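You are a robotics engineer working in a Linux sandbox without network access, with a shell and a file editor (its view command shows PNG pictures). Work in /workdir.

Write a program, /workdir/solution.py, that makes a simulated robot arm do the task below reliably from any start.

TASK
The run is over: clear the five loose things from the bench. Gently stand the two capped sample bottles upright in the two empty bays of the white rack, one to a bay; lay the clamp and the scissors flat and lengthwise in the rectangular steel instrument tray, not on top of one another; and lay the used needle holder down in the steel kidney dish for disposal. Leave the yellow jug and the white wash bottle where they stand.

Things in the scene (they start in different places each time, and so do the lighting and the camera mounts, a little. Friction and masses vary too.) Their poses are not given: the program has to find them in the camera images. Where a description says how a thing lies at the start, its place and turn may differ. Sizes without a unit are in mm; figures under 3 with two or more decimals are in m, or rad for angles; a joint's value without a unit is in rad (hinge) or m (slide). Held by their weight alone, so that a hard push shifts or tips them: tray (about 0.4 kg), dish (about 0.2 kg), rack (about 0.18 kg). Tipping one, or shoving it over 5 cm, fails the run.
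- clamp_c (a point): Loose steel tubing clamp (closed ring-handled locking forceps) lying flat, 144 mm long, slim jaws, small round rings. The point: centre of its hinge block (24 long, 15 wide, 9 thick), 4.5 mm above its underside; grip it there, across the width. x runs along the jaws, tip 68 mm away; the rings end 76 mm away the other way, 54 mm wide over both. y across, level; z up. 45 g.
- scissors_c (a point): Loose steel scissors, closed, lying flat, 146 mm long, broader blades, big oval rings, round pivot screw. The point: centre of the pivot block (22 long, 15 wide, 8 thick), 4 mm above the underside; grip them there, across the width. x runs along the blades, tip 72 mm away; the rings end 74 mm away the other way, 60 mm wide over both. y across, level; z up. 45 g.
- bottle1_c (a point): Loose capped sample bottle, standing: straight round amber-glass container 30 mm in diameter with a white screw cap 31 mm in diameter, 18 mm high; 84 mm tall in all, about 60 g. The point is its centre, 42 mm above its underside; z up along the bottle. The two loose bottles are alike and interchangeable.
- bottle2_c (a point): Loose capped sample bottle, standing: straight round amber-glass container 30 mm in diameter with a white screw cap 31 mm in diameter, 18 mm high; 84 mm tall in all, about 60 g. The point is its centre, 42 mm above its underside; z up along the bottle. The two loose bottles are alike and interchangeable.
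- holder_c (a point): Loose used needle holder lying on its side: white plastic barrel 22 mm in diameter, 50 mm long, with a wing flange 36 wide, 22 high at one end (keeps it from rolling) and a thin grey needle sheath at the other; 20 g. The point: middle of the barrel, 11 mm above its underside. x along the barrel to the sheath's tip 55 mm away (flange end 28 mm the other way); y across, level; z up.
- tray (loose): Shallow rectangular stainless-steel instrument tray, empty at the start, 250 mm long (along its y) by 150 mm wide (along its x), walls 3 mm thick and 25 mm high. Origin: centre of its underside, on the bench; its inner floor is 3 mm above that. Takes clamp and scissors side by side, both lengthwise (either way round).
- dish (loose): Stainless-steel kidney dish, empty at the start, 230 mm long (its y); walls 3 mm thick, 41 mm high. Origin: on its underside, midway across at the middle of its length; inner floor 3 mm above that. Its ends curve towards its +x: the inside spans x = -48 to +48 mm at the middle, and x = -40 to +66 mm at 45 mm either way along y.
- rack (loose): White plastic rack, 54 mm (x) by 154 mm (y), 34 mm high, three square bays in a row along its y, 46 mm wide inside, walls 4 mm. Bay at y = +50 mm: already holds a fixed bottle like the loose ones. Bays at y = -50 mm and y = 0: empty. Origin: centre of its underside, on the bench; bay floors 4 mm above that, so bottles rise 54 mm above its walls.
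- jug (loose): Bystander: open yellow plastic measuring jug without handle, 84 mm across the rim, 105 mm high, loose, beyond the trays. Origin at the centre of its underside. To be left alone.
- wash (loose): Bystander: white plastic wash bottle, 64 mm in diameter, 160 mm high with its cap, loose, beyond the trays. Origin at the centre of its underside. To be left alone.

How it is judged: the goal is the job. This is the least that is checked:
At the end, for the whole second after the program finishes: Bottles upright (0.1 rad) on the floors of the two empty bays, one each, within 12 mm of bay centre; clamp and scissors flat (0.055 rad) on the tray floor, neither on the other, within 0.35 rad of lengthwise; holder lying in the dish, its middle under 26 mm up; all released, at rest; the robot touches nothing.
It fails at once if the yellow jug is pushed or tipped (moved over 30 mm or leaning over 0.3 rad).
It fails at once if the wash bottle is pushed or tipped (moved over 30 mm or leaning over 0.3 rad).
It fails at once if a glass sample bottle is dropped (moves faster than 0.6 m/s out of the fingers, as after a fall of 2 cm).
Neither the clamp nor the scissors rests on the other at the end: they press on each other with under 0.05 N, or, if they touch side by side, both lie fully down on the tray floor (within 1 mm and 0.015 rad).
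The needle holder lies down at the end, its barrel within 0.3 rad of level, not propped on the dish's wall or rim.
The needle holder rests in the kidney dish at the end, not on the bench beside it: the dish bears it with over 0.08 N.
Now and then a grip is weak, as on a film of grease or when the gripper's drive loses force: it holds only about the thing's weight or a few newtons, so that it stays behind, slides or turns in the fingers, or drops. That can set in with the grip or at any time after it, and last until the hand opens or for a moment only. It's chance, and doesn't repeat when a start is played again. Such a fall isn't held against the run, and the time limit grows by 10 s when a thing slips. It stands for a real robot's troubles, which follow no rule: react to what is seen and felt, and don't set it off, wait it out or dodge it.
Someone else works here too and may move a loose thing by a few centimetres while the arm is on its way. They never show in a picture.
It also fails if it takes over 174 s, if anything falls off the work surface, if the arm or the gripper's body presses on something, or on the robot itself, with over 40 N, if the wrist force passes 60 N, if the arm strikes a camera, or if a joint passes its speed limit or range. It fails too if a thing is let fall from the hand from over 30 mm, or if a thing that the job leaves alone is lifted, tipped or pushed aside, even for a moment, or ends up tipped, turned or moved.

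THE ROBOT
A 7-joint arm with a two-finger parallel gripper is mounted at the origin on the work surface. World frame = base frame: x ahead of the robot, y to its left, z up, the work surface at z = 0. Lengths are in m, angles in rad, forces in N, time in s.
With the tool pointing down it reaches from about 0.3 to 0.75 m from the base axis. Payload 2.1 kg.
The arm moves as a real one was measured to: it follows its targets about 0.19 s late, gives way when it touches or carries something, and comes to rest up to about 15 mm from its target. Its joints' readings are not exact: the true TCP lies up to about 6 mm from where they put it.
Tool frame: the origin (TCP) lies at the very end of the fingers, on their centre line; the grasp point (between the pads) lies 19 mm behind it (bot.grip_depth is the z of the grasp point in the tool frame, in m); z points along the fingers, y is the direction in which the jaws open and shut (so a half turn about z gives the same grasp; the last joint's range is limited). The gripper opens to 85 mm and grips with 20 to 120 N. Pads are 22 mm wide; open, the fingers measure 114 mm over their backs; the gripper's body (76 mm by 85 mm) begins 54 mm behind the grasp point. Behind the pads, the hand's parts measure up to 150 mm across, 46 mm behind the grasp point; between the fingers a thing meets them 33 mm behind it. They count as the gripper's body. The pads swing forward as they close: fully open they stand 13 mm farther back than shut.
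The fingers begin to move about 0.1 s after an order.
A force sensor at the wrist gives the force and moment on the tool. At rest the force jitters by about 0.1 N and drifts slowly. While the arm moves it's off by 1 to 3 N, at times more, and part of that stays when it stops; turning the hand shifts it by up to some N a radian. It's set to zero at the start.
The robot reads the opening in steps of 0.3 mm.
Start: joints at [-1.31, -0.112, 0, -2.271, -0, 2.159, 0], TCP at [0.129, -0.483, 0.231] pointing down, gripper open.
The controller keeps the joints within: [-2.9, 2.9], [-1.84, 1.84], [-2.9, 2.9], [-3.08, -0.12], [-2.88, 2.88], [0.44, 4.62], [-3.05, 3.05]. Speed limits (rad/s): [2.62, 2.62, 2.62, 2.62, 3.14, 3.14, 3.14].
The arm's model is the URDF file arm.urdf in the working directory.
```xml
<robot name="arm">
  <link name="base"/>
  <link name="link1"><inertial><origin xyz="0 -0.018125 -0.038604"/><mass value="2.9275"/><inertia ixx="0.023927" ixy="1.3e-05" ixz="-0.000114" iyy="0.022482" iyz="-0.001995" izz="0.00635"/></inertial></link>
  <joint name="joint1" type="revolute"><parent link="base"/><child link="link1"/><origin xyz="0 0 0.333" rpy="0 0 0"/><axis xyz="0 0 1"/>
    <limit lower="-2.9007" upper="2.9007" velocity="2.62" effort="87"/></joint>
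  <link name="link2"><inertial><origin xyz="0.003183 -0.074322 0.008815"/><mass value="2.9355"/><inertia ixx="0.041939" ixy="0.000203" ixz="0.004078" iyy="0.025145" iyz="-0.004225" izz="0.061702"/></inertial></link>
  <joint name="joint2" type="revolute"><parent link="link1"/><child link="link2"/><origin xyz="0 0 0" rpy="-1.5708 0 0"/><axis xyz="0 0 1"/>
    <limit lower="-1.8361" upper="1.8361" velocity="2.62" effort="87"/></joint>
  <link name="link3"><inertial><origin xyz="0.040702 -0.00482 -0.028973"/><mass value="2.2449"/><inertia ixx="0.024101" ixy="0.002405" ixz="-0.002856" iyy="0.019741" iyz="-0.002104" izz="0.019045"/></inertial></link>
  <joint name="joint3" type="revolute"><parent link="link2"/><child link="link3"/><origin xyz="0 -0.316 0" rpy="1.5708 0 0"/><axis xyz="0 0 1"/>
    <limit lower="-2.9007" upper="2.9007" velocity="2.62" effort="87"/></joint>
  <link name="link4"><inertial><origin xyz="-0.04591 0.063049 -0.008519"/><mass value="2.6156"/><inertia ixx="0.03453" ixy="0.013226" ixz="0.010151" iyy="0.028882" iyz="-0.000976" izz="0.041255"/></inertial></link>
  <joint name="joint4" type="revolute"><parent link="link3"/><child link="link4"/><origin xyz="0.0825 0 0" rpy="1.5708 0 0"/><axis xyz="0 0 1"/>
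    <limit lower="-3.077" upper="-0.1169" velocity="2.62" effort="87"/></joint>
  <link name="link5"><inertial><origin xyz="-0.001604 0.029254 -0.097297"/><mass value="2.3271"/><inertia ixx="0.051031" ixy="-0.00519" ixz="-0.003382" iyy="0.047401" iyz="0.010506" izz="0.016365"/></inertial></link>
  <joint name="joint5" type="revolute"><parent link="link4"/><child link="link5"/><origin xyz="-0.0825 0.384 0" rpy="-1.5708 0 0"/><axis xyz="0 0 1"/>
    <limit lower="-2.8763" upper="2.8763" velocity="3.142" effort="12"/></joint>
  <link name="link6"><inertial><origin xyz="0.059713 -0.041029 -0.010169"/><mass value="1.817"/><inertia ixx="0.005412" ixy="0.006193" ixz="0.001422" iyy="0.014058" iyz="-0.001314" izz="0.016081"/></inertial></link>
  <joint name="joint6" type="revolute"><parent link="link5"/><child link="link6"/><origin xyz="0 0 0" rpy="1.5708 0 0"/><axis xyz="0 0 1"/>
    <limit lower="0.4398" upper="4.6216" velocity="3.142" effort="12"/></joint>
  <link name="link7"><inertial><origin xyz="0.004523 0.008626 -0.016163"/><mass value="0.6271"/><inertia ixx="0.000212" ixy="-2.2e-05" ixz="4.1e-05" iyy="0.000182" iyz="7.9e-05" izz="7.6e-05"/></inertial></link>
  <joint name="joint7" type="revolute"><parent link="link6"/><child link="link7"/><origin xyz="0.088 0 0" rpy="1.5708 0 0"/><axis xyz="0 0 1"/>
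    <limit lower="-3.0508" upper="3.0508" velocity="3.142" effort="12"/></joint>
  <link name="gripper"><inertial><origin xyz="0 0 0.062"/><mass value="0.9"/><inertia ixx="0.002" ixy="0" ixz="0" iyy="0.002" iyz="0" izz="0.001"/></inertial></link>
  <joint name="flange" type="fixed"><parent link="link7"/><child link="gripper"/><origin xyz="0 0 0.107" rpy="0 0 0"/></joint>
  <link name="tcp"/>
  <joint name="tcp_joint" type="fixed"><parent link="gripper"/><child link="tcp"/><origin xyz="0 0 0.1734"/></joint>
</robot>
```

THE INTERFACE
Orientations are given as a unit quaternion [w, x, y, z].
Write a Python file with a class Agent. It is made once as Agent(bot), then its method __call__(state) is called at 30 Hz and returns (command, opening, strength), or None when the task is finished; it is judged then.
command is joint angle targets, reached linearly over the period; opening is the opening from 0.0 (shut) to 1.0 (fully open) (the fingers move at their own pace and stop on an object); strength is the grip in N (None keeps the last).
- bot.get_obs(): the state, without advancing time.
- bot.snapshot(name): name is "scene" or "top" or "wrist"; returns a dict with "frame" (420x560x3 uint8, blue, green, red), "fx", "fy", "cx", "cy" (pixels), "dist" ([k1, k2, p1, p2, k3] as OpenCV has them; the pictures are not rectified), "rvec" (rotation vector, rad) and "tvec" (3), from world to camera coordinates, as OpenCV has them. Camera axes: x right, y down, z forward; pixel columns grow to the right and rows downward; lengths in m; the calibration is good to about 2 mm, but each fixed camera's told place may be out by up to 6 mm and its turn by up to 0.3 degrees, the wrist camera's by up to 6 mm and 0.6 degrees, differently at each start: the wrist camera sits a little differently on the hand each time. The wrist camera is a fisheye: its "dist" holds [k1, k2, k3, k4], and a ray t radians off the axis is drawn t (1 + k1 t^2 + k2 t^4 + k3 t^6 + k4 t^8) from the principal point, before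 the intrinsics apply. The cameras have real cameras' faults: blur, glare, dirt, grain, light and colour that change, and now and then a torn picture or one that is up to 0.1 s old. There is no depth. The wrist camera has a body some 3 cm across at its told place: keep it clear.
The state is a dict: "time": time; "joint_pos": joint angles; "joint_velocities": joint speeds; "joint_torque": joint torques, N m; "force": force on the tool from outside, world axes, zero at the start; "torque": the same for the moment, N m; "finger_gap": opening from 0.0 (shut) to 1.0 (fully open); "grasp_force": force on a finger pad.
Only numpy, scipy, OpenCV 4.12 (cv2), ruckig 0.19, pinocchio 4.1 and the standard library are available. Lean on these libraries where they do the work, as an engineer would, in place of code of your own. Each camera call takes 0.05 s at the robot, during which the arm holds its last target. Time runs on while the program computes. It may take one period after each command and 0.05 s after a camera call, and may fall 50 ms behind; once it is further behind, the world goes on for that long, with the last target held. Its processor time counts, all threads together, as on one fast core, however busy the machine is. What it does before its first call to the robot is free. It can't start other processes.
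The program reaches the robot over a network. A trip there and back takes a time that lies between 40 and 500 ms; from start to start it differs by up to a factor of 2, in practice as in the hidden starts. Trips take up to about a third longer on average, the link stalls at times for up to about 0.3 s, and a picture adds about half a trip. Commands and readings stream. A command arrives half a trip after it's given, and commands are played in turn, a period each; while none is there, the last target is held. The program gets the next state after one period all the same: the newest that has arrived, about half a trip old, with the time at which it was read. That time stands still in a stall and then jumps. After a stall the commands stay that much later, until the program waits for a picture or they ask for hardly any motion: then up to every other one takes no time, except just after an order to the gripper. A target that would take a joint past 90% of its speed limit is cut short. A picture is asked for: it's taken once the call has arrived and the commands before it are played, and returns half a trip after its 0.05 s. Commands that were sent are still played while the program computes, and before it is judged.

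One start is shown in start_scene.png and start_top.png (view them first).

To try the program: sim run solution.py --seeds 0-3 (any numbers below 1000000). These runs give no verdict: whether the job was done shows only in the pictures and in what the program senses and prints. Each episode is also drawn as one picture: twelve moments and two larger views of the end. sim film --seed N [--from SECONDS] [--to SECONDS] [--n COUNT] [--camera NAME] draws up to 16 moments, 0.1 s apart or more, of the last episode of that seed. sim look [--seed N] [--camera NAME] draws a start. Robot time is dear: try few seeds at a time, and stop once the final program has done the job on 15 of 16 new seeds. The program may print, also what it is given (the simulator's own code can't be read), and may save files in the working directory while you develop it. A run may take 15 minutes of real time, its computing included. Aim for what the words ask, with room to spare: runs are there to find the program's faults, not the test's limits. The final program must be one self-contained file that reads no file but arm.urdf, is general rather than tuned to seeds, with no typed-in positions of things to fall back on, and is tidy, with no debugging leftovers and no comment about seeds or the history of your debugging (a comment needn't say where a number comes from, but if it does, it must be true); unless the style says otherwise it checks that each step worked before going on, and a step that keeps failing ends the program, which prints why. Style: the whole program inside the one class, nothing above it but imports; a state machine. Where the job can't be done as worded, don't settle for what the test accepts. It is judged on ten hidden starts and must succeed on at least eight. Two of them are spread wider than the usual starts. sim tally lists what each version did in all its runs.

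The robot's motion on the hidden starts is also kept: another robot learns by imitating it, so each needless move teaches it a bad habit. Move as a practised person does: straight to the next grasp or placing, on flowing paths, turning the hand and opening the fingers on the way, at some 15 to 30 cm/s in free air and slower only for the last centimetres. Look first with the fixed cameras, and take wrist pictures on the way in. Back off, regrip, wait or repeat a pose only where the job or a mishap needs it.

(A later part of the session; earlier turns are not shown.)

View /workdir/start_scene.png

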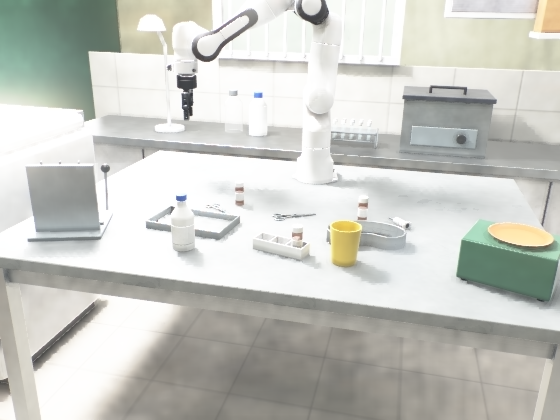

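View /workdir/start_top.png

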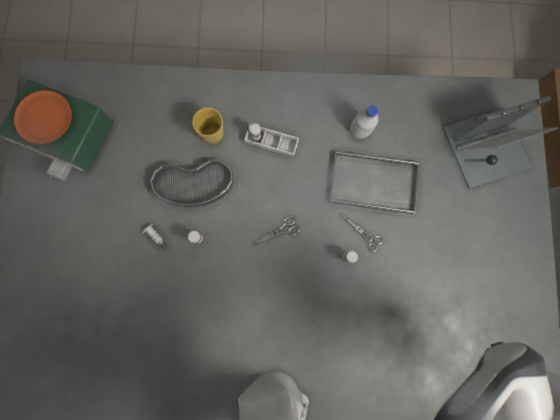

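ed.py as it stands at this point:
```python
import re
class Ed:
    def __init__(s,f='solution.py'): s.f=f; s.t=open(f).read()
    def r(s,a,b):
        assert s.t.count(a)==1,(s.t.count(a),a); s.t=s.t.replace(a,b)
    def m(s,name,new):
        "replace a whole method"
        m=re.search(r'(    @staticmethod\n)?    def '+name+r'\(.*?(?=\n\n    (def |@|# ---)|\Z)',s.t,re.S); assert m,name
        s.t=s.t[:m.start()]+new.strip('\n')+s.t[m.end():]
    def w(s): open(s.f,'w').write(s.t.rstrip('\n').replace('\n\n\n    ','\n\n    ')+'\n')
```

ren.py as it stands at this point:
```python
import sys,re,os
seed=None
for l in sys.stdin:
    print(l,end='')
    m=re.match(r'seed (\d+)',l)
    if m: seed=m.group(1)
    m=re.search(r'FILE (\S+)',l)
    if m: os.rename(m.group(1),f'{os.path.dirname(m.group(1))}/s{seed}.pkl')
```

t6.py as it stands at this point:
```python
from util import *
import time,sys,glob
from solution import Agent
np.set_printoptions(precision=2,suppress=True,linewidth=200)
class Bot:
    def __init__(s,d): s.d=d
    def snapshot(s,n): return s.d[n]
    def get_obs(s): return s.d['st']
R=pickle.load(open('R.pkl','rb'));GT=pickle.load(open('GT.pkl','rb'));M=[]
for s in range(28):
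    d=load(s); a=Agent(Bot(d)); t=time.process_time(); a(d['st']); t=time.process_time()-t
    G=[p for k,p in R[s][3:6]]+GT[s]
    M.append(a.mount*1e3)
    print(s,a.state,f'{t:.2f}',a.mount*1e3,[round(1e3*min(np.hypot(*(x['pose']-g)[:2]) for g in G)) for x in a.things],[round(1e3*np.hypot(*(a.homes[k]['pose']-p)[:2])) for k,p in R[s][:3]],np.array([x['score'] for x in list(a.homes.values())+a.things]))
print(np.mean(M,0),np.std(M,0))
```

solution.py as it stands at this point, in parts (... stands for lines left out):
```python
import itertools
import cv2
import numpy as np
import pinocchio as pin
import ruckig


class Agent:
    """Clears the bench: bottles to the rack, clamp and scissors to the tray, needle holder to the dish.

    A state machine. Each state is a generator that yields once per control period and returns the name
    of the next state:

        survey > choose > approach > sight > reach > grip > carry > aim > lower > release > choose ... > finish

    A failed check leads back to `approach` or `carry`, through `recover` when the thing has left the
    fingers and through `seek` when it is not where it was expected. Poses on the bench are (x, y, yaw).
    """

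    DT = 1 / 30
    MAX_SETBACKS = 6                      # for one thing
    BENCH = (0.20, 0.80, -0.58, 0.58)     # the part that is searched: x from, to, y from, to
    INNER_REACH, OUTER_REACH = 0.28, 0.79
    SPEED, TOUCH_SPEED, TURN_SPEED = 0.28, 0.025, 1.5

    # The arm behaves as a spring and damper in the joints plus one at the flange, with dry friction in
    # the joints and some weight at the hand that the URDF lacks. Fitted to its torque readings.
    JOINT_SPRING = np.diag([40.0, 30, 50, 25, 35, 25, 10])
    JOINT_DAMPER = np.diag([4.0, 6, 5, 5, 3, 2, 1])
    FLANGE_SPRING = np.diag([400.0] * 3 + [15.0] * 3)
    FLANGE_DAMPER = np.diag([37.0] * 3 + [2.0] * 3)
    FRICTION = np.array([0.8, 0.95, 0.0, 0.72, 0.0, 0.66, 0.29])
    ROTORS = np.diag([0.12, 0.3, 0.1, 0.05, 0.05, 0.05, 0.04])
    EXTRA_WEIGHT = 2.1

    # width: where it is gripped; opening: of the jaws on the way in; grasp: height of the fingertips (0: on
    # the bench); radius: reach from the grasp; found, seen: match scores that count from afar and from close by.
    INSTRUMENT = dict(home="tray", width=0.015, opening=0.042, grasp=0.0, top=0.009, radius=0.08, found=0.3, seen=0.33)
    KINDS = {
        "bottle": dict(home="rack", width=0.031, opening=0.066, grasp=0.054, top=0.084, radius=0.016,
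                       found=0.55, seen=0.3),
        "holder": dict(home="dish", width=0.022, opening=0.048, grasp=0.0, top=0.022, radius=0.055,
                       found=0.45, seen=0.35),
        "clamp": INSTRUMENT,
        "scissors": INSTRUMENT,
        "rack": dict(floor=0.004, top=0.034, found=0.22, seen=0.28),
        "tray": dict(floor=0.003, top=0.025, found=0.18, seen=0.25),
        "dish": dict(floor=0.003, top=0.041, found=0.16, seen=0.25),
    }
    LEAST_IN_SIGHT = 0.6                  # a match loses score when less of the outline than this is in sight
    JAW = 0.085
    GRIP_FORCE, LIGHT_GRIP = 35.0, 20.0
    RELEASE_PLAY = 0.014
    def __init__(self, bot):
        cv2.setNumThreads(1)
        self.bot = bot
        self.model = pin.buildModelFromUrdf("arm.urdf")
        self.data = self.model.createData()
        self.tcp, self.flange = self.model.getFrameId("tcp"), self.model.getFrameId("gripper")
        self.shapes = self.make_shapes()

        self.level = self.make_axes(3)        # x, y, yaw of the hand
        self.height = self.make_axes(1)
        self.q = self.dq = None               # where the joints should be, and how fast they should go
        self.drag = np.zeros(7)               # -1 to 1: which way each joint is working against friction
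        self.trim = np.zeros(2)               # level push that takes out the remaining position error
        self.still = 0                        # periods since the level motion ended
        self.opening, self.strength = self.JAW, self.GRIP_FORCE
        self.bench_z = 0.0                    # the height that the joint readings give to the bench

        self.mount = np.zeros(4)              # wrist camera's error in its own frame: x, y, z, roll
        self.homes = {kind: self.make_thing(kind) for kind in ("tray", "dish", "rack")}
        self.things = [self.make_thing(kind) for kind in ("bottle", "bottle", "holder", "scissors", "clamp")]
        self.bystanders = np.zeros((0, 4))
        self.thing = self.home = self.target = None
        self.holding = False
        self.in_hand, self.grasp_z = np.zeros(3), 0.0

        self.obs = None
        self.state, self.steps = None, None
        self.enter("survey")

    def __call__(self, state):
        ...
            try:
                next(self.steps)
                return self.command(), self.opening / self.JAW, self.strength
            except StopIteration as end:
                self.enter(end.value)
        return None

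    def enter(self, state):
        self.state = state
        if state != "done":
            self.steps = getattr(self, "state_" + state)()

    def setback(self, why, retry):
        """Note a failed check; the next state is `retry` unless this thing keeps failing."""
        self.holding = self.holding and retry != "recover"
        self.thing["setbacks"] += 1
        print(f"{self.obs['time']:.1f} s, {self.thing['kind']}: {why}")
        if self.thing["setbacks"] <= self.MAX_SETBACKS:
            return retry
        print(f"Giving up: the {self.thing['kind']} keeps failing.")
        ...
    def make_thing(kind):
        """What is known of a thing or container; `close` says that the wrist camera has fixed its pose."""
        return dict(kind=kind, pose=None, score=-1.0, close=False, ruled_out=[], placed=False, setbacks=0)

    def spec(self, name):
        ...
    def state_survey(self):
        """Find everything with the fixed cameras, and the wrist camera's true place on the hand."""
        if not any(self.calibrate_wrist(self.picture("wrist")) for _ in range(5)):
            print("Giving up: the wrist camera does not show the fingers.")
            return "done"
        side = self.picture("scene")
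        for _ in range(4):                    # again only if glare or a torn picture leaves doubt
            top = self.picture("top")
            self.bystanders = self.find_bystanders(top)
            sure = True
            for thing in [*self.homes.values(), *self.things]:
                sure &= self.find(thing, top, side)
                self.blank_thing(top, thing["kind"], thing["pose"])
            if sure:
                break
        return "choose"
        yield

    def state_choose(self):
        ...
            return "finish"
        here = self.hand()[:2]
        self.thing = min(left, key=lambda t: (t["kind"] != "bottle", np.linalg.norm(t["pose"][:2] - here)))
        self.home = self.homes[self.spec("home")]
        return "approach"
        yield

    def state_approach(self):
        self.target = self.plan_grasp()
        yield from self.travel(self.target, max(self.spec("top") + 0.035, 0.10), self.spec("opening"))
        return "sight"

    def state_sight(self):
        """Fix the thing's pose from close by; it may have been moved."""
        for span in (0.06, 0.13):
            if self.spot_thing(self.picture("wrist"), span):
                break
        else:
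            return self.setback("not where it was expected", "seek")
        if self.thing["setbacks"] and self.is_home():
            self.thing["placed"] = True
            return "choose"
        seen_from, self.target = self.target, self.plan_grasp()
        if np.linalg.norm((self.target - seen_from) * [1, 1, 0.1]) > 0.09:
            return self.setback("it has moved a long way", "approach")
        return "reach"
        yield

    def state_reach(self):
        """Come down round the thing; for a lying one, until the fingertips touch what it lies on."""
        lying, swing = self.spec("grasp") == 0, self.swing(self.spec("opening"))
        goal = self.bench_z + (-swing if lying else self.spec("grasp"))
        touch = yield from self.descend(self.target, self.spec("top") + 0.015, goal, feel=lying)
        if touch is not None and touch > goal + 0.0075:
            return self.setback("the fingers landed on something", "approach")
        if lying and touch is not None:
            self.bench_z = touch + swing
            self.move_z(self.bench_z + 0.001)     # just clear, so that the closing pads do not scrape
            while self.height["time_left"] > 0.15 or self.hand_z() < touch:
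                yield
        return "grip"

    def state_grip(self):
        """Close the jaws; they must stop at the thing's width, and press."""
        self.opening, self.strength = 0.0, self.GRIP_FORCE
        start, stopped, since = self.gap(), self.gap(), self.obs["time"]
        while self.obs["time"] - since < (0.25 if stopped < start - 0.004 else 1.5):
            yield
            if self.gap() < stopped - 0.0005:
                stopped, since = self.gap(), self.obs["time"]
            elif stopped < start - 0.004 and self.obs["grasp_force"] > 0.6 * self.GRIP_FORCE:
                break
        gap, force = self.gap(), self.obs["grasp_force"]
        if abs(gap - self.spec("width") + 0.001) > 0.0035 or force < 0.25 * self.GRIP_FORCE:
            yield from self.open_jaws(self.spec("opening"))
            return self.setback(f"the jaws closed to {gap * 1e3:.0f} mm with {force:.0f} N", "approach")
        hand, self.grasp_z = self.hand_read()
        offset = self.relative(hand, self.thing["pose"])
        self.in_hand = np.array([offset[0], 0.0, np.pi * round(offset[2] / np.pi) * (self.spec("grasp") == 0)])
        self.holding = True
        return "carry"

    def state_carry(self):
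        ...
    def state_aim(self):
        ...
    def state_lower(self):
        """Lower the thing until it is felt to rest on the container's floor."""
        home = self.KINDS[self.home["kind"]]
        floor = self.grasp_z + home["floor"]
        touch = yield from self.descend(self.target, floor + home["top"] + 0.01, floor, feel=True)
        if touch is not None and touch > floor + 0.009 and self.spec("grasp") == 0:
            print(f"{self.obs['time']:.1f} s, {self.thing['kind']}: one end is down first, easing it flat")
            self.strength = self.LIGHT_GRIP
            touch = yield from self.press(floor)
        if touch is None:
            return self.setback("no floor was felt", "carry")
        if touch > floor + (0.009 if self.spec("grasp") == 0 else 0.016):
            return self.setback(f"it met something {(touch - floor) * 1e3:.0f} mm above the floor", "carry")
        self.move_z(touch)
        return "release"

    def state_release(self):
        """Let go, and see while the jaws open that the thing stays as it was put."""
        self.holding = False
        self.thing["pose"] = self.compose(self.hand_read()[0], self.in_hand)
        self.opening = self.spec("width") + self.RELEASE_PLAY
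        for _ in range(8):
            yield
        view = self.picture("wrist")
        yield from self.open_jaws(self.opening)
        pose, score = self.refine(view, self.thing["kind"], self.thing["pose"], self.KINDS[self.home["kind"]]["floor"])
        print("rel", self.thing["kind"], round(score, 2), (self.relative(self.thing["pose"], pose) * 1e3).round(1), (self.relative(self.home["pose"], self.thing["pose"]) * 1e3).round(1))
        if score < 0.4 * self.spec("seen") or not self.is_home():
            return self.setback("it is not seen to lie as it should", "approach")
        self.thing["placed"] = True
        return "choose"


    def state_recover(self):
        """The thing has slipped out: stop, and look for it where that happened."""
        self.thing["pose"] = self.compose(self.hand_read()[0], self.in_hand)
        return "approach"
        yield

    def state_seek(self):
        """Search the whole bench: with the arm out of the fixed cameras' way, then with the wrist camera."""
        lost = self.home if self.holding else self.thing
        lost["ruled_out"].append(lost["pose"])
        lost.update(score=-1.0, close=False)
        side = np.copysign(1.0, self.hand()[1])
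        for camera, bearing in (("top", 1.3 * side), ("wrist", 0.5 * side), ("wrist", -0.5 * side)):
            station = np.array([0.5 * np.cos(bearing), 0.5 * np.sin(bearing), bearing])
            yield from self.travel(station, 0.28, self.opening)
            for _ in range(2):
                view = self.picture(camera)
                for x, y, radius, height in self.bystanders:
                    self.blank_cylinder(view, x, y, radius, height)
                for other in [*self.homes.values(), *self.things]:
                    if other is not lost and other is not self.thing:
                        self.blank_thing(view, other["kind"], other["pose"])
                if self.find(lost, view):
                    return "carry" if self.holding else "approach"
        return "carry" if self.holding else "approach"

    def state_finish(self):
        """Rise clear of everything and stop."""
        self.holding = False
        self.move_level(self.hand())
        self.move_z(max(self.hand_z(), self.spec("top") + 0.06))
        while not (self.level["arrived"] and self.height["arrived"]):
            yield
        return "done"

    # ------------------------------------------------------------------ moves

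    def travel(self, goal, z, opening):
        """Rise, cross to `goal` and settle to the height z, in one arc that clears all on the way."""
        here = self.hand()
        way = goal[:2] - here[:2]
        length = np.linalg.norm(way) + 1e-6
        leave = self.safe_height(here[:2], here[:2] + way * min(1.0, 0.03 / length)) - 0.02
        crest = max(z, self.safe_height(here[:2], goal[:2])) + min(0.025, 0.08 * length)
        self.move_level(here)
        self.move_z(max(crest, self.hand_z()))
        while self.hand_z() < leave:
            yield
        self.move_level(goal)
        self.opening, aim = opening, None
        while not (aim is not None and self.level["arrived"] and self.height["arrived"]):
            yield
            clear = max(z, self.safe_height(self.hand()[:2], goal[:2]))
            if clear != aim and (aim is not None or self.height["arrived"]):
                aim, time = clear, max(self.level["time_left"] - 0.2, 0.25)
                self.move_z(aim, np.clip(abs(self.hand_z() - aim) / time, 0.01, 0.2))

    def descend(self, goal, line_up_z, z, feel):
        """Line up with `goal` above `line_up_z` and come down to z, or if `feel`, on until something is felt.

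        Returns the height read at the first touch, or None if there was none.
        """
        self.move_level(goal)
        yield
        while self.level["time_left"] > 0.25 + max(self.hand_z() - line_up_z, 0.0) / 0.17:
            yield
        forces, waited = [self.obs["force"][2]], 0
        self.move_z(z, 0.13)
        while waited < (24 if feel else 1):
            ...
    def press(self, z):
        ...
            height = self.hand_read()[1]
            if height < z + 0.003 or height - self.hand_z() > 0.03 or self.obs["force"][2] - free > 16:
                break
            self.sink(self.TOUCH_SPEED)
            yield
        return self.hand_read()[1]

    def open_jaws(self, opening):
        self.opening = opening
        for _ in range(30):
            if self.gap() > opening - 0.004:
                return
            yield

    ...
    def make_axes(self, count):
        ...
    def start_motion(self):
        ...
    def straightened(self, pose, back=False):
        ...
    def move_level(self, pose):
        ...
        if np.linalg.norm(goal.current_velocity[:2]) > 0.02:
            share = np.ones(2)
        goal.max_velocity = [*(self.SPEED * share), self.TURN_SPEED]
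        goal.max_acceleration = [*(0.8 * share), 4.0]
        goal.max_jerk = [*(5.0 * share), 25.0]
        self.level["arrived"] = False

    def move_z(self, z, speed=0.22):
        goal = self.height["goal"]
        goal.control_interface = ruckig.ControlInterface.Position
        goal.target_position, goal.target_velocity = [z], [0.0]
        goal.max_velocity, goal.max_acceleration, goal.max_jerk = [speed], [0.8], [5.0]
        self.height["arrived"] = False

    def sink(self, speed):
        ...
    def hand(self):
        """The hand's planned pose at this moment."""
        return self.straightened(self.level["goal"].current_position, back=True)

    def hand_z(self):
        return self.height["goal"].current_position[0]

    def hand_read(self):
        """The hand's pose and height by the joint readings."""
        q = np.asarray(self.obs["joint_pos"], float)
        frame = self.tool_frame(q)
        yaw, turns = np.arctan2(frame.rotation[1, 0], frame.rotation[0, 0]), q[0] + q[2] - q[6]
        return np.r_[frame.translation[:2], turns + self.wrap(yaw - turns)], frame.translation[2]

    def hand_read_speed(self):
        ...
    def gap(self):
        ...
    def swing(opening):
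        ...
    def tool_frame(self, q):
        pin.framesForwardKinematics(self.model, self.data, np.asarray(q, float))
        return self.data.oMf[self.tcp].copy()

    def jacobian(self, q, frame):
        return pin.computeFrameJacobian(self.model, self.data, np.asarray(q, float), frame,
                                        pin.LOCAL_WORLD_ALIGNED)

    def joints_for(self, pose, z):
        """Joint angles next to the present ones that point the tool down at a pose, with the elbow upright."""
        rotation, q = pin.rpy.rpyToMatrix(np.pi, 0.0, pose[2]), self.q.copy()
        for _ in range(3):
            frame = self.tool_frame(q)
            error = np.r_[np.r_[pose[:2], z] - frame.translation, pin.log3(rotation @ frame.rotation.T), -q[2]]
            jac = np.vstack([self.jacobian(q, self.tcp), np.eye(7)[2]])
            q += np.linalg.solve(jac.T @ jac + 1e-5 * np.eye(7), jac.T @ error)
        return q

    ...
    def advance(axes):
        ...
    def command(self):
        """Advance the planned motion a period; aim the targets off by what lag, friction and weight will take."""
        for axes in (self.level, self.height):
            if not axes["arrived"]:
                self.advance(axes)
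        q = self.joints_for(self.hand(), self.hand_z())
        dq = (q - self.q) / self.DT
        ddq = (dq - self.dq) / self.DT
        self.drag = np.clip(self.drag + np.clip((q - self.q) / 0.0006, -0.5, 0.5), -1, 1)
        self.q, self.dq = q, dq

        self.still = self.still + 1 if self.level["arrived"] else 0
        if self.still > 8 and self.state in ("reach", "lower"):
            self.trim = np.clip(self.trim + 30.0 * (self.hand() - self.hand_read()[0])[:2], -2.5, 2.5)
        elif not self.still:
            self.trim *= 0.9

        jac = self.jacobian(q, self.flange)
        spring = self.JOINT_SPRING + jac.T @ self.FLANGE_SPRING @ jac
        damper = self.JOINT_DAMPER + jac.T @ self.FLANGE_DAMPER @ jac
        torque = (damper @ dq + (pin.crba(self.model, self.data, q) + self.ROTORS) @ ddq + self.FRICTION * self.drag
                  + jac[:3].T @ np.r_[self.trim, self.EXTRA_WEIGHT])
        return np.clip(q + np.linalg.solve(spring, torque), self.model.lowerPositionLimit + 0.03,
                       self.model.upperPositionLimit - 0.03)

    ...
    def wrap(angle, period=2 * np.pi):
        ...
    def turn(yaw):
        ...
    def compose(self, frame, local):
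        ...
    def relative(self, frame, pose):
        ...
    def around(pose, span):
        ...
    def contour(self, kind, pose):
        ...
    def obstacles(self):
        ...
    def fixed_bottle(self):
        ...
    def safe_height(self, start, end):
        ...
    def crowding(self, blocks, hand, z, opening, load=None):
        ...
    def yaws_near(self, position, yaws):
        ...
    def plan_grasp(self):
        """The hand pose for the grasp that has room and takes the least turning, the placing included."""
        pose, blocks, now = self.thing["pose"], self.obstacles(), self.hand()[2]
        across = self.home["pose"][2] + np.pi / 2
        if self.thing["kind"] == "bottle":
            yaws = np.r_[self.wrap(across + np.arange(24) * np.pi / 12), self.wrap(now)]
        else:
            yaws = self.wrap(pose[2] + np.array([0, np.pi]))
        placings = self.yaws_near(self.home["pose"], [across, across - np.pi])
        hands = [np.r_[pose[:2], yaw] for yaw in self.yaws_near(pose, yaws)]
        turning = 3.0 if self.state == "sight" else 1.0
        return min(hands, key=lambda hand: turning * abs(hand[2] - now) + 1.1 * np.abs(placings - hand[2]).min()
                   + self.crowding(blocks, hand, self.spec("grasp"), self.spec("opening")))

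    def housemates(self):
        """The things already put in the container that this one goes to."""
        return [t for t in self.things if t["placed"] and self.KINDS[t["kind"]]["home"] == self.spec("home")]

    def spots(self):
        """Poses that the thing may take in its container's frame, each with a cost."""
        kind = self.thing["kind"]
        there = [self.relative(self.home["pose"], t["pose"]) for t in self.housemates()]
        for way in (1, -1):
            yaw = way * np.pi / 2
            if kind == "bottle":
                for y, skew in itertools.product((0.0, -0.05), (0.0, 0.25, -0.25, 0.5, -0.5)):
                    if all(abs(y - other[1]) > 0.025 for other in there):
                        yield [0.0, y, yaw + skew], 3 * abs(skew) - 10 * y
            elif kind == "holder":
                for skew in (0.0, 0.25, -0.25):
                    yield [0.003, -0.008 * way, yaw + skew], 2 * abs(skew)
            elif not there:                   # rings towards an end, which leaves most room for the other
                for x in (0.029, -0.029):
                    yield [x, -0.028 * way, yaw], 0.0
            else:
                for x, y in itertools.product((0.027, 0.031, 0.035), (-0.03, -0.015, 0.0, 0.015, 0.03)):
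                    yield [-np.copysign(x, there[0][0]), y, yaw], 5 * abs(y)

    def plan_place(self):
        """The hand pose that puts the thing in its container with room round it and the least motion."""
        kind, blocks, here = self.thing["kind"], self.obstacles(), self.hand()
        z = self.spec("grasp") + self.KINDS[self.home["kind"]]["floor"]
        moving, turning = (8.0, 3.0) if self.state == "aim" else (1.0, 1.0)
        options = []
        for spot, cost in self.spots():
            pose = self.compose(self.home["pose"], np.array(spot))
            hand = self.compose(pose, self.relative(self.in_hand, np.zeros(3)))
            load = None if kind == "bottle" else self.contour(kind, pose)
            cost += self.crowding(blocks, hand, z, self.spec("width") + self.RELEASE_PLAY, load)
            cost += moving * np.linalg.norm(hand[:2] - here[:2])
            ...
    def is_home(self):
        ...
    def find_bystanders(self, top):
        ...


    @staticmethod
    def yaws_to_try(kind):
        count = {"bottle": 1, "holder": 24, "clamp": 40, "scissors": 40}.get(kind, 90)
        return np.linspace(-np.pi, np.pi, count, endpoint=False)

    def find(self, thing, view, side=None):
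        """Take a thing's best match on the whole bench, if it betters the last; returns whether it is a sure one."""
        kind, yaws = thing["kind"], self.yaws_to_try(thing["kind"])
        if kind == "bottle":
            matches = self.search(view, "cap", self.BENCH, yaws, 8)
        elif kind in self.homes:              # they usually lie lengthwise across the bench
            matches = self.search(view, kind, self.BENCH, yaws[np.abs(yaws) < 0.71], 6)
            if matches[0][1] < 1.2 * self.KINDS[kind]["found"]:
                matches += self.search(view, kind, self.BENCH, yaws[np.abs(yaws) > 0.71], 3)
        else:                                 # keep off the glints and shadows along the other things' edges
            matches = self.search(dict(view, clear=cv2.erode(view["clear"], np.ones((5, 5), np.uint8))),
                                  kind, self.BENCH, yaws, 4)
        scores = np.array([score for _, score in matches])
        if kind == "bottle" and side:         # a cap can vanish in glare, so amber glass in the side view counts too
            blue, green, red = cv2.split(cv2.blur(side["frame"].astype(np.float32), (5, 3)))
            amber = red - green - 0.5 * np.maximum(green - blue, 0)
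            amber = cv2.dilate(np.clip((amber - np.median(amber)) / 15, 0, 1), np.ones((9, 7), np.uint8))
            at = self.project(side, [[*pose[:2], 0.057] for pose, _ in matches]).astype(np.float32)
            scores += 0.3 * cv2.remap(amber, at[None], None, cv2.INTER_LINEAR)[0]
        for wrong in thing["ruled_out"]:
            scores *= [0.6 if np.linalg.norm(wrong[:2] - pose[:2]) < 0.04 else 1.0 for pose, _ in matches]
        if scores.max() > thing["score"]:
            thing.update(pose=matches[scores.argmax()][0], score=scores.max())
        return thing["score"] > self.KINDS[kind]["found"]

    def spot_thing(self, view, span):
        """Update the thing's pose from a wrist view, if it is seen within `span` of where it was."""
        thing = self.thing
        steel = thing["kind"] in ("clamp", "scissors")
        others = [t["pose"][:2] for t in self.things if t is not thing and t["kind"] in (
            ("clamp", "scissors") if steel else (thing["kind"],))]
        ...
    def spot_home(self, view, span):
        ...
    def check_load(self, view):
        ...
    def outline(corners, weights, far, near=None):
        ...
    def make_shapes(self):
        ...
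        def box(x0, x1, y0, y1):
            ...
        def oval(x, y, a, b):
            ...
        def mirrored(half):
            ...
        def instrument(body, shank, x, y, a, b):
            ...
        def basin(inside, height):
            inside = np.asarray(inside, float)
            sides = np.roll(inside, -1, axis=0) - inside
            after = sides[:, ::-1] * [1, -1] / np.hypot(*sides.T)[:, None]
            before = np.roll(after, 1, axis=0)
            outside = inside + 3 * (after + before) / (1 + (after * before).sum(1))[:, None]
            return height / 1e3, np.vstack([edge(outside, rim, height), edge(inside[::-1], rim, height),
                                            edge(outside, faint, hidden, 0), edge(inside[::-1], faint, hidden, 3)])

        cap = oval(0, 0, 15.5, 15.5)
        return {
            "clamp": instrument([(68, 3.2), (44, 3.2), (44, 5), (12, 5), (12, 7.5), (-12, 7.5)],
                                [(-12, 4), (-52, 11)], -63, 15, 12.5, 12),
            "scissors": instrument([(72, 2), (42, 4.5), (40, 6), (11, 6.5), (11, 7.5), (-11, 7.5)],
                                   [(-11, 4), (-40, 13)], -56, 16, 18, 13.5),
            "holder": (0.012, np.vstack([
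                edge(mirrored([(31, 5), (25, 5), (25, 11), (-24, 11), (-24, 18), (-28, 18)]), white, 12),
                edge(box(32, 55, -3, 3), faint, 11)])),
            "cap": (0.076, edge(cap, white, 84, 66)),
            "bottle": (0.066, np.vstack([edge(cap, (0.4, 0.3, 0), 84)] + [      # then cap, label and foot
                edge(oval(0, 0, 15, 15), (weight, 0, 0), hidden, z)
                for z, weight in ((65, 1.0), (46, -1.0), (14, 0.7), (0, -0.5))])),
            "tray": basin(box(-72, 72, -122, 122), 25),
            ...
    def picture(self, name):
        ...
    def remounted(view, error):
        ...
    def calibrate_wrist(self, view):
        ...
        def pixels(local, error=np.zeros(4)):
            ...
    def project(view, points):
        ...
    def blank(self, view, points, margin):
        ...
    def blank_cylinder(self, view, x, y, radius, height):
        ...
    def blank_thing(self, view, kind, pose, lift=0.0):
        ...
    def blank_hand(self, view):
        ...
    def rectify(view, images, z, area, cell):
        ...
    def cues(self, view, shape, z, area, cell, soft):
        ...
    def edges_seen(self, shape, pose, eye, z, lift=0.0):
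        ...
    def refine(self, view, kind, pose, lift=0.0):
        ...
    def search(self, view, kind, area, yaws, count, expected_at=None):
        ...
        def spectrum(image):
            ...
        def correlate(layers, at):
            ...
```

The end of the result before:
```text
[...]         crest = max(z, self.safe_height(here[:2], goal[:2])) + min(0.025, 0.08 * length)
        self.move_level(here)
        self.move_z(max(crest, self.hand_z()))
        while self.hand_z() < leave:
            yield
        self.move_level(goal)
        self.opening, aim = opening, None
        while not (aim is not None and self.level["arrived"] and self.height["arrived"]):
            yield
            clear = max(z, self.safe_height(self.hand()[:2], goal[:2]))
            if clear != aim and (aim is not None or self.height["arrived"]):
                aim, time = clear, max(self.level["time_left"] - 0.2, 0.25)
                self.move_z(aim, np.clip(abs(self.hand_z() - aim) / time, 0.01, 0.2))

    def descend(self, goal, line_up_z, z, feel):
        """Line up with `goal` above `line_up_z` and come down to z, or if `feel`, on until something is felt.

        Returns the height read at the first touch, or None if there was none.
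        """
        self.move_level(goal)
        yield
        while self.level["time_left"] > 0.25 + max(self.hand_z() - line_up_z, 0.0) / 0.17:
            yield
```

```bash
cd /workdir; cp solution.py v1.py; python - <<'E'
from ed import Ed
import re
e=Ed()
e.t=re.sub(r'(        return "\w+")\n        yield\n',r'\1\n',e.t)
e.r('''    A state machine. Each state is a generator that yields once per control period and returns the name
    of the next state:
''','''    A state machine. Each state returns the name of the next; one that moves the arm is a generator that
    yields once per control period until then:
''')
e.r('''fingers and through `seek` when it is not where it was expected. Poses on the bench are (x, y, yaw).''','''fingers and through `seek` when something is not where it was expected. A bottle that has fallen over
    is stood up again by `raise`. Poses on the bench are (x, y, yaw).''')
e.m('enter','''
    def enter(self, state):
        self.state, self.steps = state, self.run(state)

    def run(self, state):
        outcome = getattr(self, "state_" + state)()
        return outcome if isinstance(outcome, str) else (yield from outcome)
''')
e.r("BENCH = (0.20, 0.80, -0.58, 0.58)","BENCH = (0.20, 0.80, -0.60, 0.60)")
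e.r("INNER_REACH, OUTER_REACH = 0.28, 0.79","INNER_REACH, HOVER_REACH, OUTER_REACH = 0.28, 0.755, 0.79")
e.r("SPEED, TOUCH_SPEED, TURN_SPEED = 0.28, 0.025, 1.5","SPEED, TOUCH_SPEED, TURN_SPEED, TILT_SPEED = 0.26, 0.025, 1.5, 0.6")
e.r("MAX_SETBACKS = 6 ","MAX_SETBACKS = 7 ")
e.r('''    INSTRUMENT = dict(home="tray", width=0.015, opening=0.042, grasp=0.0, top=0.009, radius=0.08, found=0.3, seen=0.33)''','''    INSTRUMENT = dict(home="tray", width=0.015, opening=0.042, grasp=0.0, top=0.009, radius=0.08,
                      found=0.28, seen=0.33)''')
e.r('''found=0.55, seen=0.3),
''','''found=0.55, seen=0.33),
        "fallen bottle": dict(home="rack", width=0.031, opening=0.06, grasp=0.0, top=0.031, radius=0.065,
                              found=0.35, seen=0.33),
''')
e.r('''        self.height = self.make_axes(1)
''','''        self.height = self.make_axes(1)
        self.pitch = self.make_axes(1)        # about the jaws' axis; 0 unless a fallen bottle is being raised
''')
e.r('''        self.homes = {kind''','''        self.camera_on_hand = None
        self.homes = {kind''')
e.r('''        self.holding = False
        self.in_hand,''','''        self.holding, self.way_in = False, self.JAW       # way_in: the opening chosen for the grasp
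        self.in_hand,''')
e.r('''        return dict(kind=kind, pose=None, score=-1.0, close=False, ruled_out=[], placed=False, setbacks=0)''','''        return dict(kind=kind, pose=None, score=-1.0, close=False, ruled_out=[], placed=False, setbacks=0,
                    landed=None)''')
e.r('''        for _ in range(4):                    # again only''','''        for _ in range(3):                    # again only''')
e.r('''                sure &= self.find(thing, top, side)''','''                sure &= thing["score"] > self.KINDS[thing["kind"]]["found"] or self.find(thing, top, side)''')
e.m('state_approach','''
    def state_approach(self):
        self.target, self.way_in = self.plan_grasp()
        look_z = 0.12 if self.spec("home") == "rack" else 0.10
        yield from self.travel(self.target, look_z, self.way_in)
        return "sight"
''')
e.m('state_sight','''
    def state_sight(self):
        """Fix the thing's pose from close by; it may have been moved."""
        if not any(self.spot_thing(self.picture("wrist"), span, strictness)
                   for span, strictness in ((0.06, 1.25), (0.13, 1.0))):
            return self.setback("not where it was expected", "seek")
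        if self.thing["kind"] == "fallen bottle":
            return "raise"
        if self.thing["setbacks"] and self.is_home():
            self.thing["placed"] = True
            return "choose"
        self.target, self.way_in = self.plan_grasp()
        if np.linalg.norm((self.target - self.hand()) * [1, 1, 0.06]) > 0.09:
            return "approach"
        return "reach"
''')
e.m('state_reach','''
    def state_reach(self):
        """Come down round the thing; for a lying one, until the fingertips touch what it lies on."""
        self.opening = self.way_in
        lying, swing = self.spec("grasp") == 0, self.swing(self.way_in)
        goal = self.bench_z + (-swing if lying else self.spec("grasp"))
        touch = yield from self.descend(self.target, self.spec("top") + 0.015, goal, feel=lying)
        early = touch is not None and touch > goal + 0.0075
        before, self.thing["landed"] = self.thing["landed"], touch if early else None
        if early and not (lying and before is not None and abs(touch - before) < 0.003):
            return self.setback("the fingers landed on something", "approach")
        if lying and touch is not None:       # twice at the same height, that is what the thing lies on
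            self.bench_z = self.bench_z if early else touch + swing
            yield from self.ease_off(touch + swing + 0.001)
        return "grip"
''')
e.m('state_grip','''
    def state_grip(self):
        fault = yield from self.close_jaws()
        if fault:
            return self.setback(fault, "approach")
        offset = self.relative(self.hand_read()[0], self.thing["pose"])
        self.in_hand = np.array([offset[0], 0.0, np.pi * round(offset[2] / np.pi) * (self.spec("grasp") == 0)])
        return "carry"
''')
e.r('''    def open_jaws(''','''    def ease_off(self, z):
        """Come just clear of the bench after touching it, so that the closing pads do not scrape."""
        self.move_z(z)
        yield
        while self.height["time_left"] > 0.15:
            yield

    def tilt(self, angle):
        goal = self.pitch["goal"]
        goal.target_position = [angle]
        goal.max_velocity, goal.max_acceleration, goal.max_jerk = [self.TILT_SPEED], [2.0], [12.0]
        self.pitch["arrived"] = False
        while not self.pitch["arrived"]:
            yield

    def close_jaws(self):
        """Close on the thing. The jaws must stop at its width and press; else they reopen and the fault is returned."""
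        self.opening, self.strength = 0.0, self.GRIP_FORCE
        start, stopped, since = self.gap(), self.gap(), self.obs["time"]
        while self.obs["time"] - since < (0.25 if stopped < start - 0.004 else 1.5):
            yield
            if self.gap() < stopped - 0.0005:
                stopped, since = self.gap(), self.obs["time"]
            elif stopped < start - 0.004 and self.obs["grasp_force"] > 0.6 * self.GRIP_FORCE:
                break
        gap, force = self.gap(), self.obs["grasp_force"]
        if abs(gap - self.spec("width") + 0.001) > 0.0035 or force < 0.25 * self.GRIP_FORCE:
            yield from self.open_jaws(self.way_in)
            return f"the jaws closed to {gap * 1e3:.0f} mm with {force:.0f} N"
        self.holding, self.grasp_z = True, self.hand_read()[1]
        return None

    def open_jaws(''')
e.r('''        if touch is None:
            return self.setback("no floor was felt", "carry")
''','''        if touch is None:                     # past the floor's height: it stands, and slides up in a weak grip
            touch = self.hand_read()[1]
''')
e.r('''        pose, score = self.refine(view, self.thing["kind"], self.thing["pose"], self.KINDS[self.home["kind"]]["floor"])
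''','''        score = self.refine(view, self.thing["kind"], self.thing["pose"], self.KINDS[self.home["kind"]]["floor"])[1]
''')
e.t=re.sub(r'        print\("rel".*\n','',e.t)
e.m('state_recover','''
    def state_recover(self):
        """The thing has slipped out: look for it where that happened."""
        self.thing["pose"] = self.compose(self.hand_read()[0], self.in_hand)
        if self.spec("home") == "rack":
            self.thing["kind"] = "bottle"     # it may be standing, so keep that much clear of it
        return "approach"

    def state_raise(self):
        """Take a fallen bottle by its cap end with the hand tilted, swing it upright and stand it on a free spot."""
        hand = self.compose(self.thing["pose"], [-0.019, 0.0, 0.0])
        options = [(np.r_[hand[:2], yaw], tilt) for tilt in (0.7, 0.55, 0.4)
                   for yaw in self.yaws_near(hand, [self.wrap(hand[2])], 2.95)]
        hand, tilt = next((option for option in options if self.can_tilt(*option[:1], -option[1], 0.008)), (None, 0))
        if hand is None:
            hand = self.compose(self.thing["pose"], [0.0, 0.0, 0.0])
            hand[2] = min(self.yaws_near(hand, self.wrap(hand[2] + np.array([0, np.pi]))),
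                          key=lambda yaw: abs(yaw - self.hand()[2]))
        upright = min(np.pi / 2 - (tilt or 0.7), 1.05)
        spot = self.free_spot(upright)
        if spot is None:
            return self.setback("there is no room to stand it up", "approach")
        self.way_in = self.spec("opening")
        yield from self.travel(hand, 0.12, self.way_in)
        yield from self.tilt(-tilt)
        corner, swing = 0.011 * np.sin(tilt), self.swing(self.way_in) * np.cos(tilt)
        touch = yield from self.descend(hand, 0.06, self.bench_z + corner - swing, feel=True)
        if touch is not None:
            yield from self.ease_off(touch + swing + 0.001)
        fault = yield from self.close_jaws()
        if fault:
            return self.setback(fault, "approach")
        self.in_hand = self.relative(hand, self.thing["pose"])
        if not tilt:                          # out of reach for the tilted hand: first lay it down on the spot
            spot[2] += self.in_hand[2] * np.sign(np.arctan2(spot[1], spot[0]) - spot[2]) * np.sign(self.in_hand[2])
        yield from self.travel(spot, 0.14, 0.0)
        yield from self.tilt(upright if tilt else 0.0)
        touch = yield from self.descend(spot, 0.1, self.bench_z + 0.062 if tilt else self.grasp_z, feel=True)
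        self.move_z(self.hand_read()[1] if touch is None else touch)
        self.holding = False
        yield from self.open_jaws(self.way_in)
        self.thing.update(kind="bottle", pose=self.compose(spot, np.array([0.007, 0.0, 0.0])))
        return self.setback("it had fallen over", "approach")
''')
e.r('''self.can_tilt(*option[:1], -option[1], 0.008)), (None, 0))''','''self.can_tilt(option[0], -option[1], 0.008)), (None, 0))''')
e.r('''            hand = self.compose(self.thing["pose"], [0.0, 0.0, 0.0])
''','''            hand = self.thing["pose"].copy()
''')
e.r('''        if not tilt:                          # out of reach for the tilted hand: first lay it down on the spot
            spot[2] += self.in_hand[2] * np.sign(np.arctan2(spot[1], spot[0]) - spot[2]) * np.sign(self.in_hand[2])
''','''        if not tilt:                          # out of the tilted hand's reach: first lay it down on the spot
            spot[2] = self.yaws_near(spot, [self.wrap(spot[2] - self.in_hand[2])], np.pi)[0]
''')
e.m('state_finish','''
    def state_finish(self):
        """Rise clear of everything and stop."""
        self.holding = False
        self.move_level(self.hand())
        self.move_z(max(self.hand_z(), self.spec("top") + 0.07))
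        while not (self.level["arrived"] and self.height["arrived"]):
            yield
        return "done"
''')
e.m('travel','''
    def travel(self, goal, z, opening):
        """Rise, cross to `goal` and settle to the height z, in one arc that clears all on the way."""
        here = self.hand()
        goal = np.r_[goal[:2] * min(1.0, self.HOVER_REACH / np.linalg.norm(goal[:2])), goal[2]]
        way = goal[:2] - here[:2]
        length = np.linalg.norm(way) + 1e-6
        leave = self.safe_height(here[:2], here[:2] + way * min(1.0, 0.03 / length)) - 0.02
        if self.holding:                      # straight up at first, so that a thing that stays behind is not dragged
            leave = max(leave, self.grasp_z + (0.02 if self.spec("grasp") else 0.01))
        crest = max(z, self.safe_height(here[:2], goal[:2])) + min(0.025, 0.08 * length)
        if self.level["arrived"] or self.hand_z() < leave:
            self.move_level(here)
        self.move_z(max(crest, self.hand_z(), 0.13 if self.hand_pitch() else 0.0))
        while self.hand_z() < (0.12 if self.hand_pitch() else leave):
            yield
        if self.hand_pitch():
            yield from self.tilt(0.0)
        self.move_level(goal)
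        self.opening, aim = opening, None
        while not (aim is not None and self.level["arrived"] and self.height["arrived"]):
            yield
            clear = max(z, self.safe_height(self.hand()[:2], goal[:2]))
            if clear != aim and (aim is not None or self.height["arrived"]):
                aim, time = clear, max(self.level["time_left"] - 0.2, 0.25)
                self.move_z(aim, np.clip(abs(self.hand_z() - aim) / time, 0.01, 0.2))
''')
e.r('''        if self.level["arrived"] or self.hand_z() < leave:
            self.move_level(here)
''','''        self.move_level(here)
''')
e.r("def move_z(self, z, speed=0.22)","def move_z(self, z, speed=0.2)")
e.r('''    def hand_read(self):''','''    def hand_pitch(self):
        return round(self.pitch["goal"].current_position[0], 9)

    def hand_read(self):''')
e.r("np.arctan2(frame.rotation[1, 0], frame.rotation[0, 0]), q[0]","np.arctan2(frame.rotation[0, 1], -frame.rotation[1, 1]), q[0]")
e.m('joints_for','''
    def joints_for(self, pose, z, pitch, q, rounds=3):
        """Joint angles next to q that put the hand at a pose, with the elbow upright."""
        rotation, q = pin.rpy.rpyToMatrix(np.pi, pitch, pose[2]), q.copy()
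        for _ in range(rounds):
            frame = self.tool_frame(q)
            error = np.r_[np.r_[pose[:2], z] - frame.translation, pin.log3(rotation @ frame.rotation.T), -q[2]]
            jac = np.vstack([self.jacobian(q, self.tcp), np.eye(7)[2]])
            q += np.clip(np.linalg.solve(jac.T @ jac + 1e-5 * np.eye(7), jac.T @ error), -0.4, 0.4)
        return q
''')
e.r("self.joints_for(self.hand(), self.hand_z())","self.joints_for(self.hand(), self.hand_z(), self.hand_pitch(), self.q)")
e.r("for axes in (self.level, self.height):","for axes in (self.level, self.height, self.pitch):")
e.r('self.state in ("reach", "lower")','self.state in ("reach", "lower", "raise")')
e.m('yaws_near','''
    def yaws_near(self, position, yaws, limit=2.75):
        """All turns of the given hand yaws that the last joint can reach at a position."""
        bearing = np.arctan2(position[1], position[0])
        turns = (np.add.outer(yaws, 2 * np.pi * np.arange(-2, 3))).ravel()
        return turns[np.abs(turns - bearing) < limit]
''')
e.r('''"""The hand pose for the grasp that has room and takes the least turning, the placing included."""''','''"""The hand pose and opening for the grasp that has room and takes the least turning, the placing included."""''')
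e.r('''        hands = [np.r_[pose[:2], yaw] for yaw in self.yaws_near(pose, yaws)]
        turning = 3.0 if self.state == "sight" else 1.0
        return min(hands, key=lambda hand: turning * abs(hand[2] - now) + 1.1 * np.abs(placings - hand[2]).min()
                   + self.crowding(blocks, hand, self.spec("grasp"), self.spec("opening")))''','''        turning = 3.0 if self.state == "sight" else 1.0
        options = []
        for yaw, (opening, cost) in itertools.product(
                self.yaws_near(pose, yaws), ((self.spec("opening"), 0.0), (self.spec("width") + 0.016, 1.0))):
            hand = np.r_[pose[:2], yaw]
            cost += turning * abs(yaw - now) + 1.1 * np.abs(placings - yaw).min()
            options.append((cost + self.crowding(blocks, hand, self.spec("grasp"), opening), hand, opening))
        return min(options, key=lambda option: option[0])[1:]

    def can_tilt(self, hand, pitch, z):
        """Whether the arm can smoothly tilt the hand above a pose and lower it to z, clear of everything."""
        bearing, blocks = np.arctan2(hand[1], hand[0]), self.obstacles()
        blocks = np.vstack([blocks, [0.0, 0.0, 0.13, 0.45]])          # the robot's own column
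        q = self.joints_for(hand, 0.13, 0.0, np.array([bearing, 0.3, 0, -2.0, 0, 2.3, bearing - hand[2]]), 12)
        for angle, height in [*((a, 0.13) for a in np.linspace(0, pitch, 8)),
                              *((pitch, h) for h in np.linspace(0.13, z, 5))]:
            before, q = q, self.joints_for(hand, height, angle, q)
            frame = self.tool_frame(q)
            balls = np.array([[*frame.act(np.array([0, 0, -0.1])), 0.05], [*frame.act(np.array([0, 0, -0.19])), 0.055],
                              [*(frame * self.camera_on_hand).translation, 0.03],
                              [*self.data.oMi[7].translation, 0.08], [*self.data.oMi[6].translation, 0.09]])
            apart = np.linalg.norm(balls[:, None, :2] - blocks[:, :2], axis=2) - blocks[:, 2]
            room = np.hypot(apart.clip(0), (balls[:, 2:3] - blocks[:, 3]).clip(0)) - balls[:, 3:]
            if (np.abs(q - before).max() > 0.4 or np.linalg.norm(frame.translation - [*hand[:2], height]) > 0.002
                    or (q < self.model.lowerPositionLimit + 0.1).any() or (q > self.model.upperPositionLimit - 0.1).any()
                    or q[3] > -0.75 or room.min() < 0 or (balls[:, 2] < balls[:, 3]).any()):
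                return False
        return True

    def free_spot(self, pitch):
        """A hand pose near the thing, on clear bench, where the hand can be tilted both ways; None if none."""
        blocks, pose, options = self.obstacles(), self.thing["pose"], []
        for radius, bearing, skew in itertools.product((0.38, 0.43, 0.48, 0.53), np.arange(-1.0, 1.01, 0.2),
                                                       (-1.6, -1.0, 1.0, 1.6)):
            spot = np.array([radius * np.cos(bearing), radius * np.sin(bearing), bearing + skew])
            if (np.linalg.norm(blocks[:, :2] - spot[:2], axis=1) - blocks[:, 2]).min() > 0.075:
                options.append(spot)
        options.sort(key=lambda spot: 5 * np.linalg.norm((spot - pose)[:2]) + abs(self.wrap(spot[2] - pose[2])))
        return next((spot for spot in options
                     if self.can_tilt(spot, pitch, 0.06) and self.can_tilt(spot, -0.7, 0.008)), None)''')
e.r('''count = {"bottle": 1, "holder": 24, "clamp": 40, "scissors": 40}.get(kind, 90)''','''count = {"bottle": 1, "fallen bottle": 24, "holder": 24, "clamp": 40, "scissors": 40}.get(kind, 90)''')
e.m('spot_thing','''
    def guises(self, thing):
        """The kinds that a thing may turn out to be."""
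        if thing["kind"] in ("clamp", "scissors"):            # easily mistaken for each other from afar
            return "clamp", "scissors"
        if thing["kind"].endswith("bottle") and thing["setbacks"]:
            return "bottle", "fallen bottle"
        return (thing["kind"],)

    def spot_thing(self, view, span, strictness):
        """Update the thing's pose and kind from a wrist view, if it is seen within `span` of where it was."""
        thing = self.thing
        others = [(t["kind"], t["pose"]) for t in self.things if t is not thing] + [("bottle", self.fixed_bottle())]
        if thing["setbacks"]:
            for kind, pose in others:
                self.blank_thing(view, kind, pose)
        matches = [(score, pose, kind) for kind in self.guises(thing)
                   for pose, score in self.search(view, kind, self.around(thing["pose"], span),
                                                  self.yaws_to_try(kind), 3, thing["pose"])
                   if all(np.linalg.norm((pose - other)[:2]) > 0.025 for like, other in others
                          if like in self.guises(thing))]
        score, pose, kind = max(matches, key=lambda match: match[0], default=(0.0, None, None))
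        if score < strictness * self.spec("seen"):
            return False
        thing.update(pose=pose, kind=kind, close=True)
        return True
''')
e.r('''                if self.find(lost, view):
                    return''','''                if any(self.find(lost, view, kind) for kind in self.guises(lost)):
                    return''')
e.r('''self.find(thing, top, side)''','''self.find(
                    thing, top, thing["kind"], side)''')
e.r('def find(self, thing, view, side=None)','def find(self, thing, view, kind, side=None)')
e.r('''        kind, yaws = thing["kind"], self.yaws_to_try(thing["kind"])
''','''        yaws = self.yaws_to_try(kind)
''')
e.r('''        if scores.max() > thing["score"]:
            thing.update(pose=matches[scores.argmax()][0], score=scores.max())
        return thing["score"] > self.KINDS[kind]["found"]''','''        sureness = scores.max() / self.KINDS[kind]["found"]
        if sureness > thing["sureness"]:
            thing.update(kind=kind, pose=matches[scores.argmax()][0], sureness=sureness)
        return thing["sureness"] > 1''')
e.r('''sure &= thing["score"] > self.KINDS[thing["kind"]]["found"] or self.find(
                    thing, top, thing["kind"], side)''','''sure &= thing["sureness"] > 1 or self.find(thing, top, thing["kind"], side)''')
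e.t=e.t.replace("score=-1.0","sureness=-1.0")
e.r('''                if any(self.find(lost, view, kind) for kind in self.guises(lost)):''','''                if any([self.find(lost, view, kind) for kind in self.guises(lost)]):''')
e.r('''            "tray": basin(''','''            "fallen bottle": (0.018, np.vstack([                                # cap, glass, label, glass
                edge(box(x0, x1, -15, 15), (weight, 0, 0), 18)
                for x0, x1, weight in ((-42, -24, 0.5), (-24, -4, -1.0), (-4, 28, 0.5), (28, 42, -1.0))])),
            "tray": basin(''')
e.w()
E
cat >> devtail.py <<'E'


DROP = None
#DROPLINE
if DROP:
    _Dev = Agent
    class Agent(_Dev):
        "emulates a slip: the jaws open for a moment behind the program's back"
        def __init__(s,bot): super().__init__(bot); s.n=0; s.todo=list(DROP); s.op=0
        def __call__(s,st):
            r=super().__call__(st)
            if r is None: return r
            s.n=s.n+1 if s.state=='carry' else 0
            if s.todo and s.n==s.todo[0][1] and s.thing['kind'] in s.todo[0][0] and not s.thing['setbacks']:
                s.op=s.todo[0][3]; s.w=s.spec('width')+s.todo[0][2]; s.todo.pop(0); print('emulated slip',s.thing['kind'],st['time'])
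            if s.op: s.op-=1; return r[0],s.w/.085,r[2]
            return r
E
cat > dev.sh <<'E'
cat solution.py devtail.py | sed "s/^#DROPLINE/DROP = ${2:-None}/" > dev.py; sim run dev.py --seeds $1 | python ren.py | grep -v FILE
E
sed -i "s/x\['score'\]/x['sureness']/" t6.py; export OMP_NUM_THREADS=1 OPENBLAS_NUM_THREADS=1; python t6.py | cut -c1-100 | grep -E ', [0-9]{2,}|\[[0-9]{2,},|surv'; bash dev.sh 18-21 "[('bottle',28,.008,6)]"
```

```text
4 approach 2.58 [-0.4   3.42 -4.66  1.28] [0, 0, 0, 1, 2] [10, 0, 1] [1.44 1.97 1.36 2.14 2.02 1.4  
9 approach 2.54 [-3.    0.52  0.24 -4.48] [0, 252, 0, 1, 0] [0, 0, 1] [1.51 2.39 1.53 1.48 1.44 0.93
10 approach 2.49 [ 3.18 -1.68 -4.16 -0.16] [0, 1, 0, 0, 1] [14, 0, 0] [1.57 2.43 1.73 2.15 2.14 1.37
26 approach 2.62 [  0.3   -3.92  -0.54 -10.8 ] [0, 0, 0, 0, 2] [0, 15, 0] [2.08 1.09 1.91 2.16 2.08 
seed 18: ran (82.9 s, 1.61 s of it while the program computed)
  peaks (forces smoothed over 0.04 s; joint_speed as a share of its limit): {'wrist_N': 10.78, 'joint_speed': 0.51}; upsets: ['clamp was moved 35 mm at 40.4 s']
  printed:
    emulated slip bottle 6.6833
    7.3 s, bottle: it left the fingers
    22.7 s, bottle: it had fallen over
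    44.5 s, clamp: not where it was expected
    79.8 s: all five things are put away.
seed 19: ran (88.08 s, 1.34 s of it while the program computed)
  peaks (forces smoothed over 0.04 s; joint_speed as a share of its limit): {'wrist_N': 16.65, 'joint_speed': 0.55}
  printed:
    emulated slip bottle 5.975
    6.5 s, bottle: it left the fingers
    18.3 s, bottle: it had fallen over
    32.7 s, bottle: it had fallen over
    85.3 s: all five things are put away.
seed 20: ran (86.7 s, 1.62 s of it while the program computed)
  peaks (forces smoothed over 0.04 s; joint_speed as a share of its limit): {'wrist_N': 15.67, 'joint_speed': 0.51}; upsets: ['clamp was moved 26 mm at 4.7 s']
  printed:
    emulated slip bottle 7.3417
    8.0 s, bottle: it left the fingers
    15.4 s, fallen bottle: the jaws closed to 0 mm with 0 N
    20.6 s, fallen bottle: the jaws closed to 0 mm with 0 N
    34.4 s, bottle: it had fallen over
    83.7 s: all five things are put away.
seed 21: ran (118.33 s, 1.97 s of it while the program computed)
  peaks (forces smoothed over 0.04 s; joint_speed as a share of its limit): {'wrist_N': 12.85, 'joint_speed': 0.6}
  printed:
    emulated slip bottle 6.2333
    6.9 s, bottle: it left the fingers
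    14.4 s, fallen bottle: the jaws closed to 25 mm with 32 N
    22.6 s, fallen bottle: the jaws closed to 26 mm with 34 N
    38.1 s, bottle: it had fallen over
    90.2 s, holder: it is not seen to lie as it should
    91.9 s, holder: not where it was expected
    104.1 s, holder: not where it was expected
    116.1 s: all five things are put away.
seed 18 drawn, picture: /workdir/pics/film_55_18.png
seed 19 drawn, picture: /workdir/pics/film_55_19.png
seed 20 drawn, picture: /workdir/pics/film_55_20.png
seed 21 drawn, picture: /workdir/pics/film_55_21.png
4 run
```

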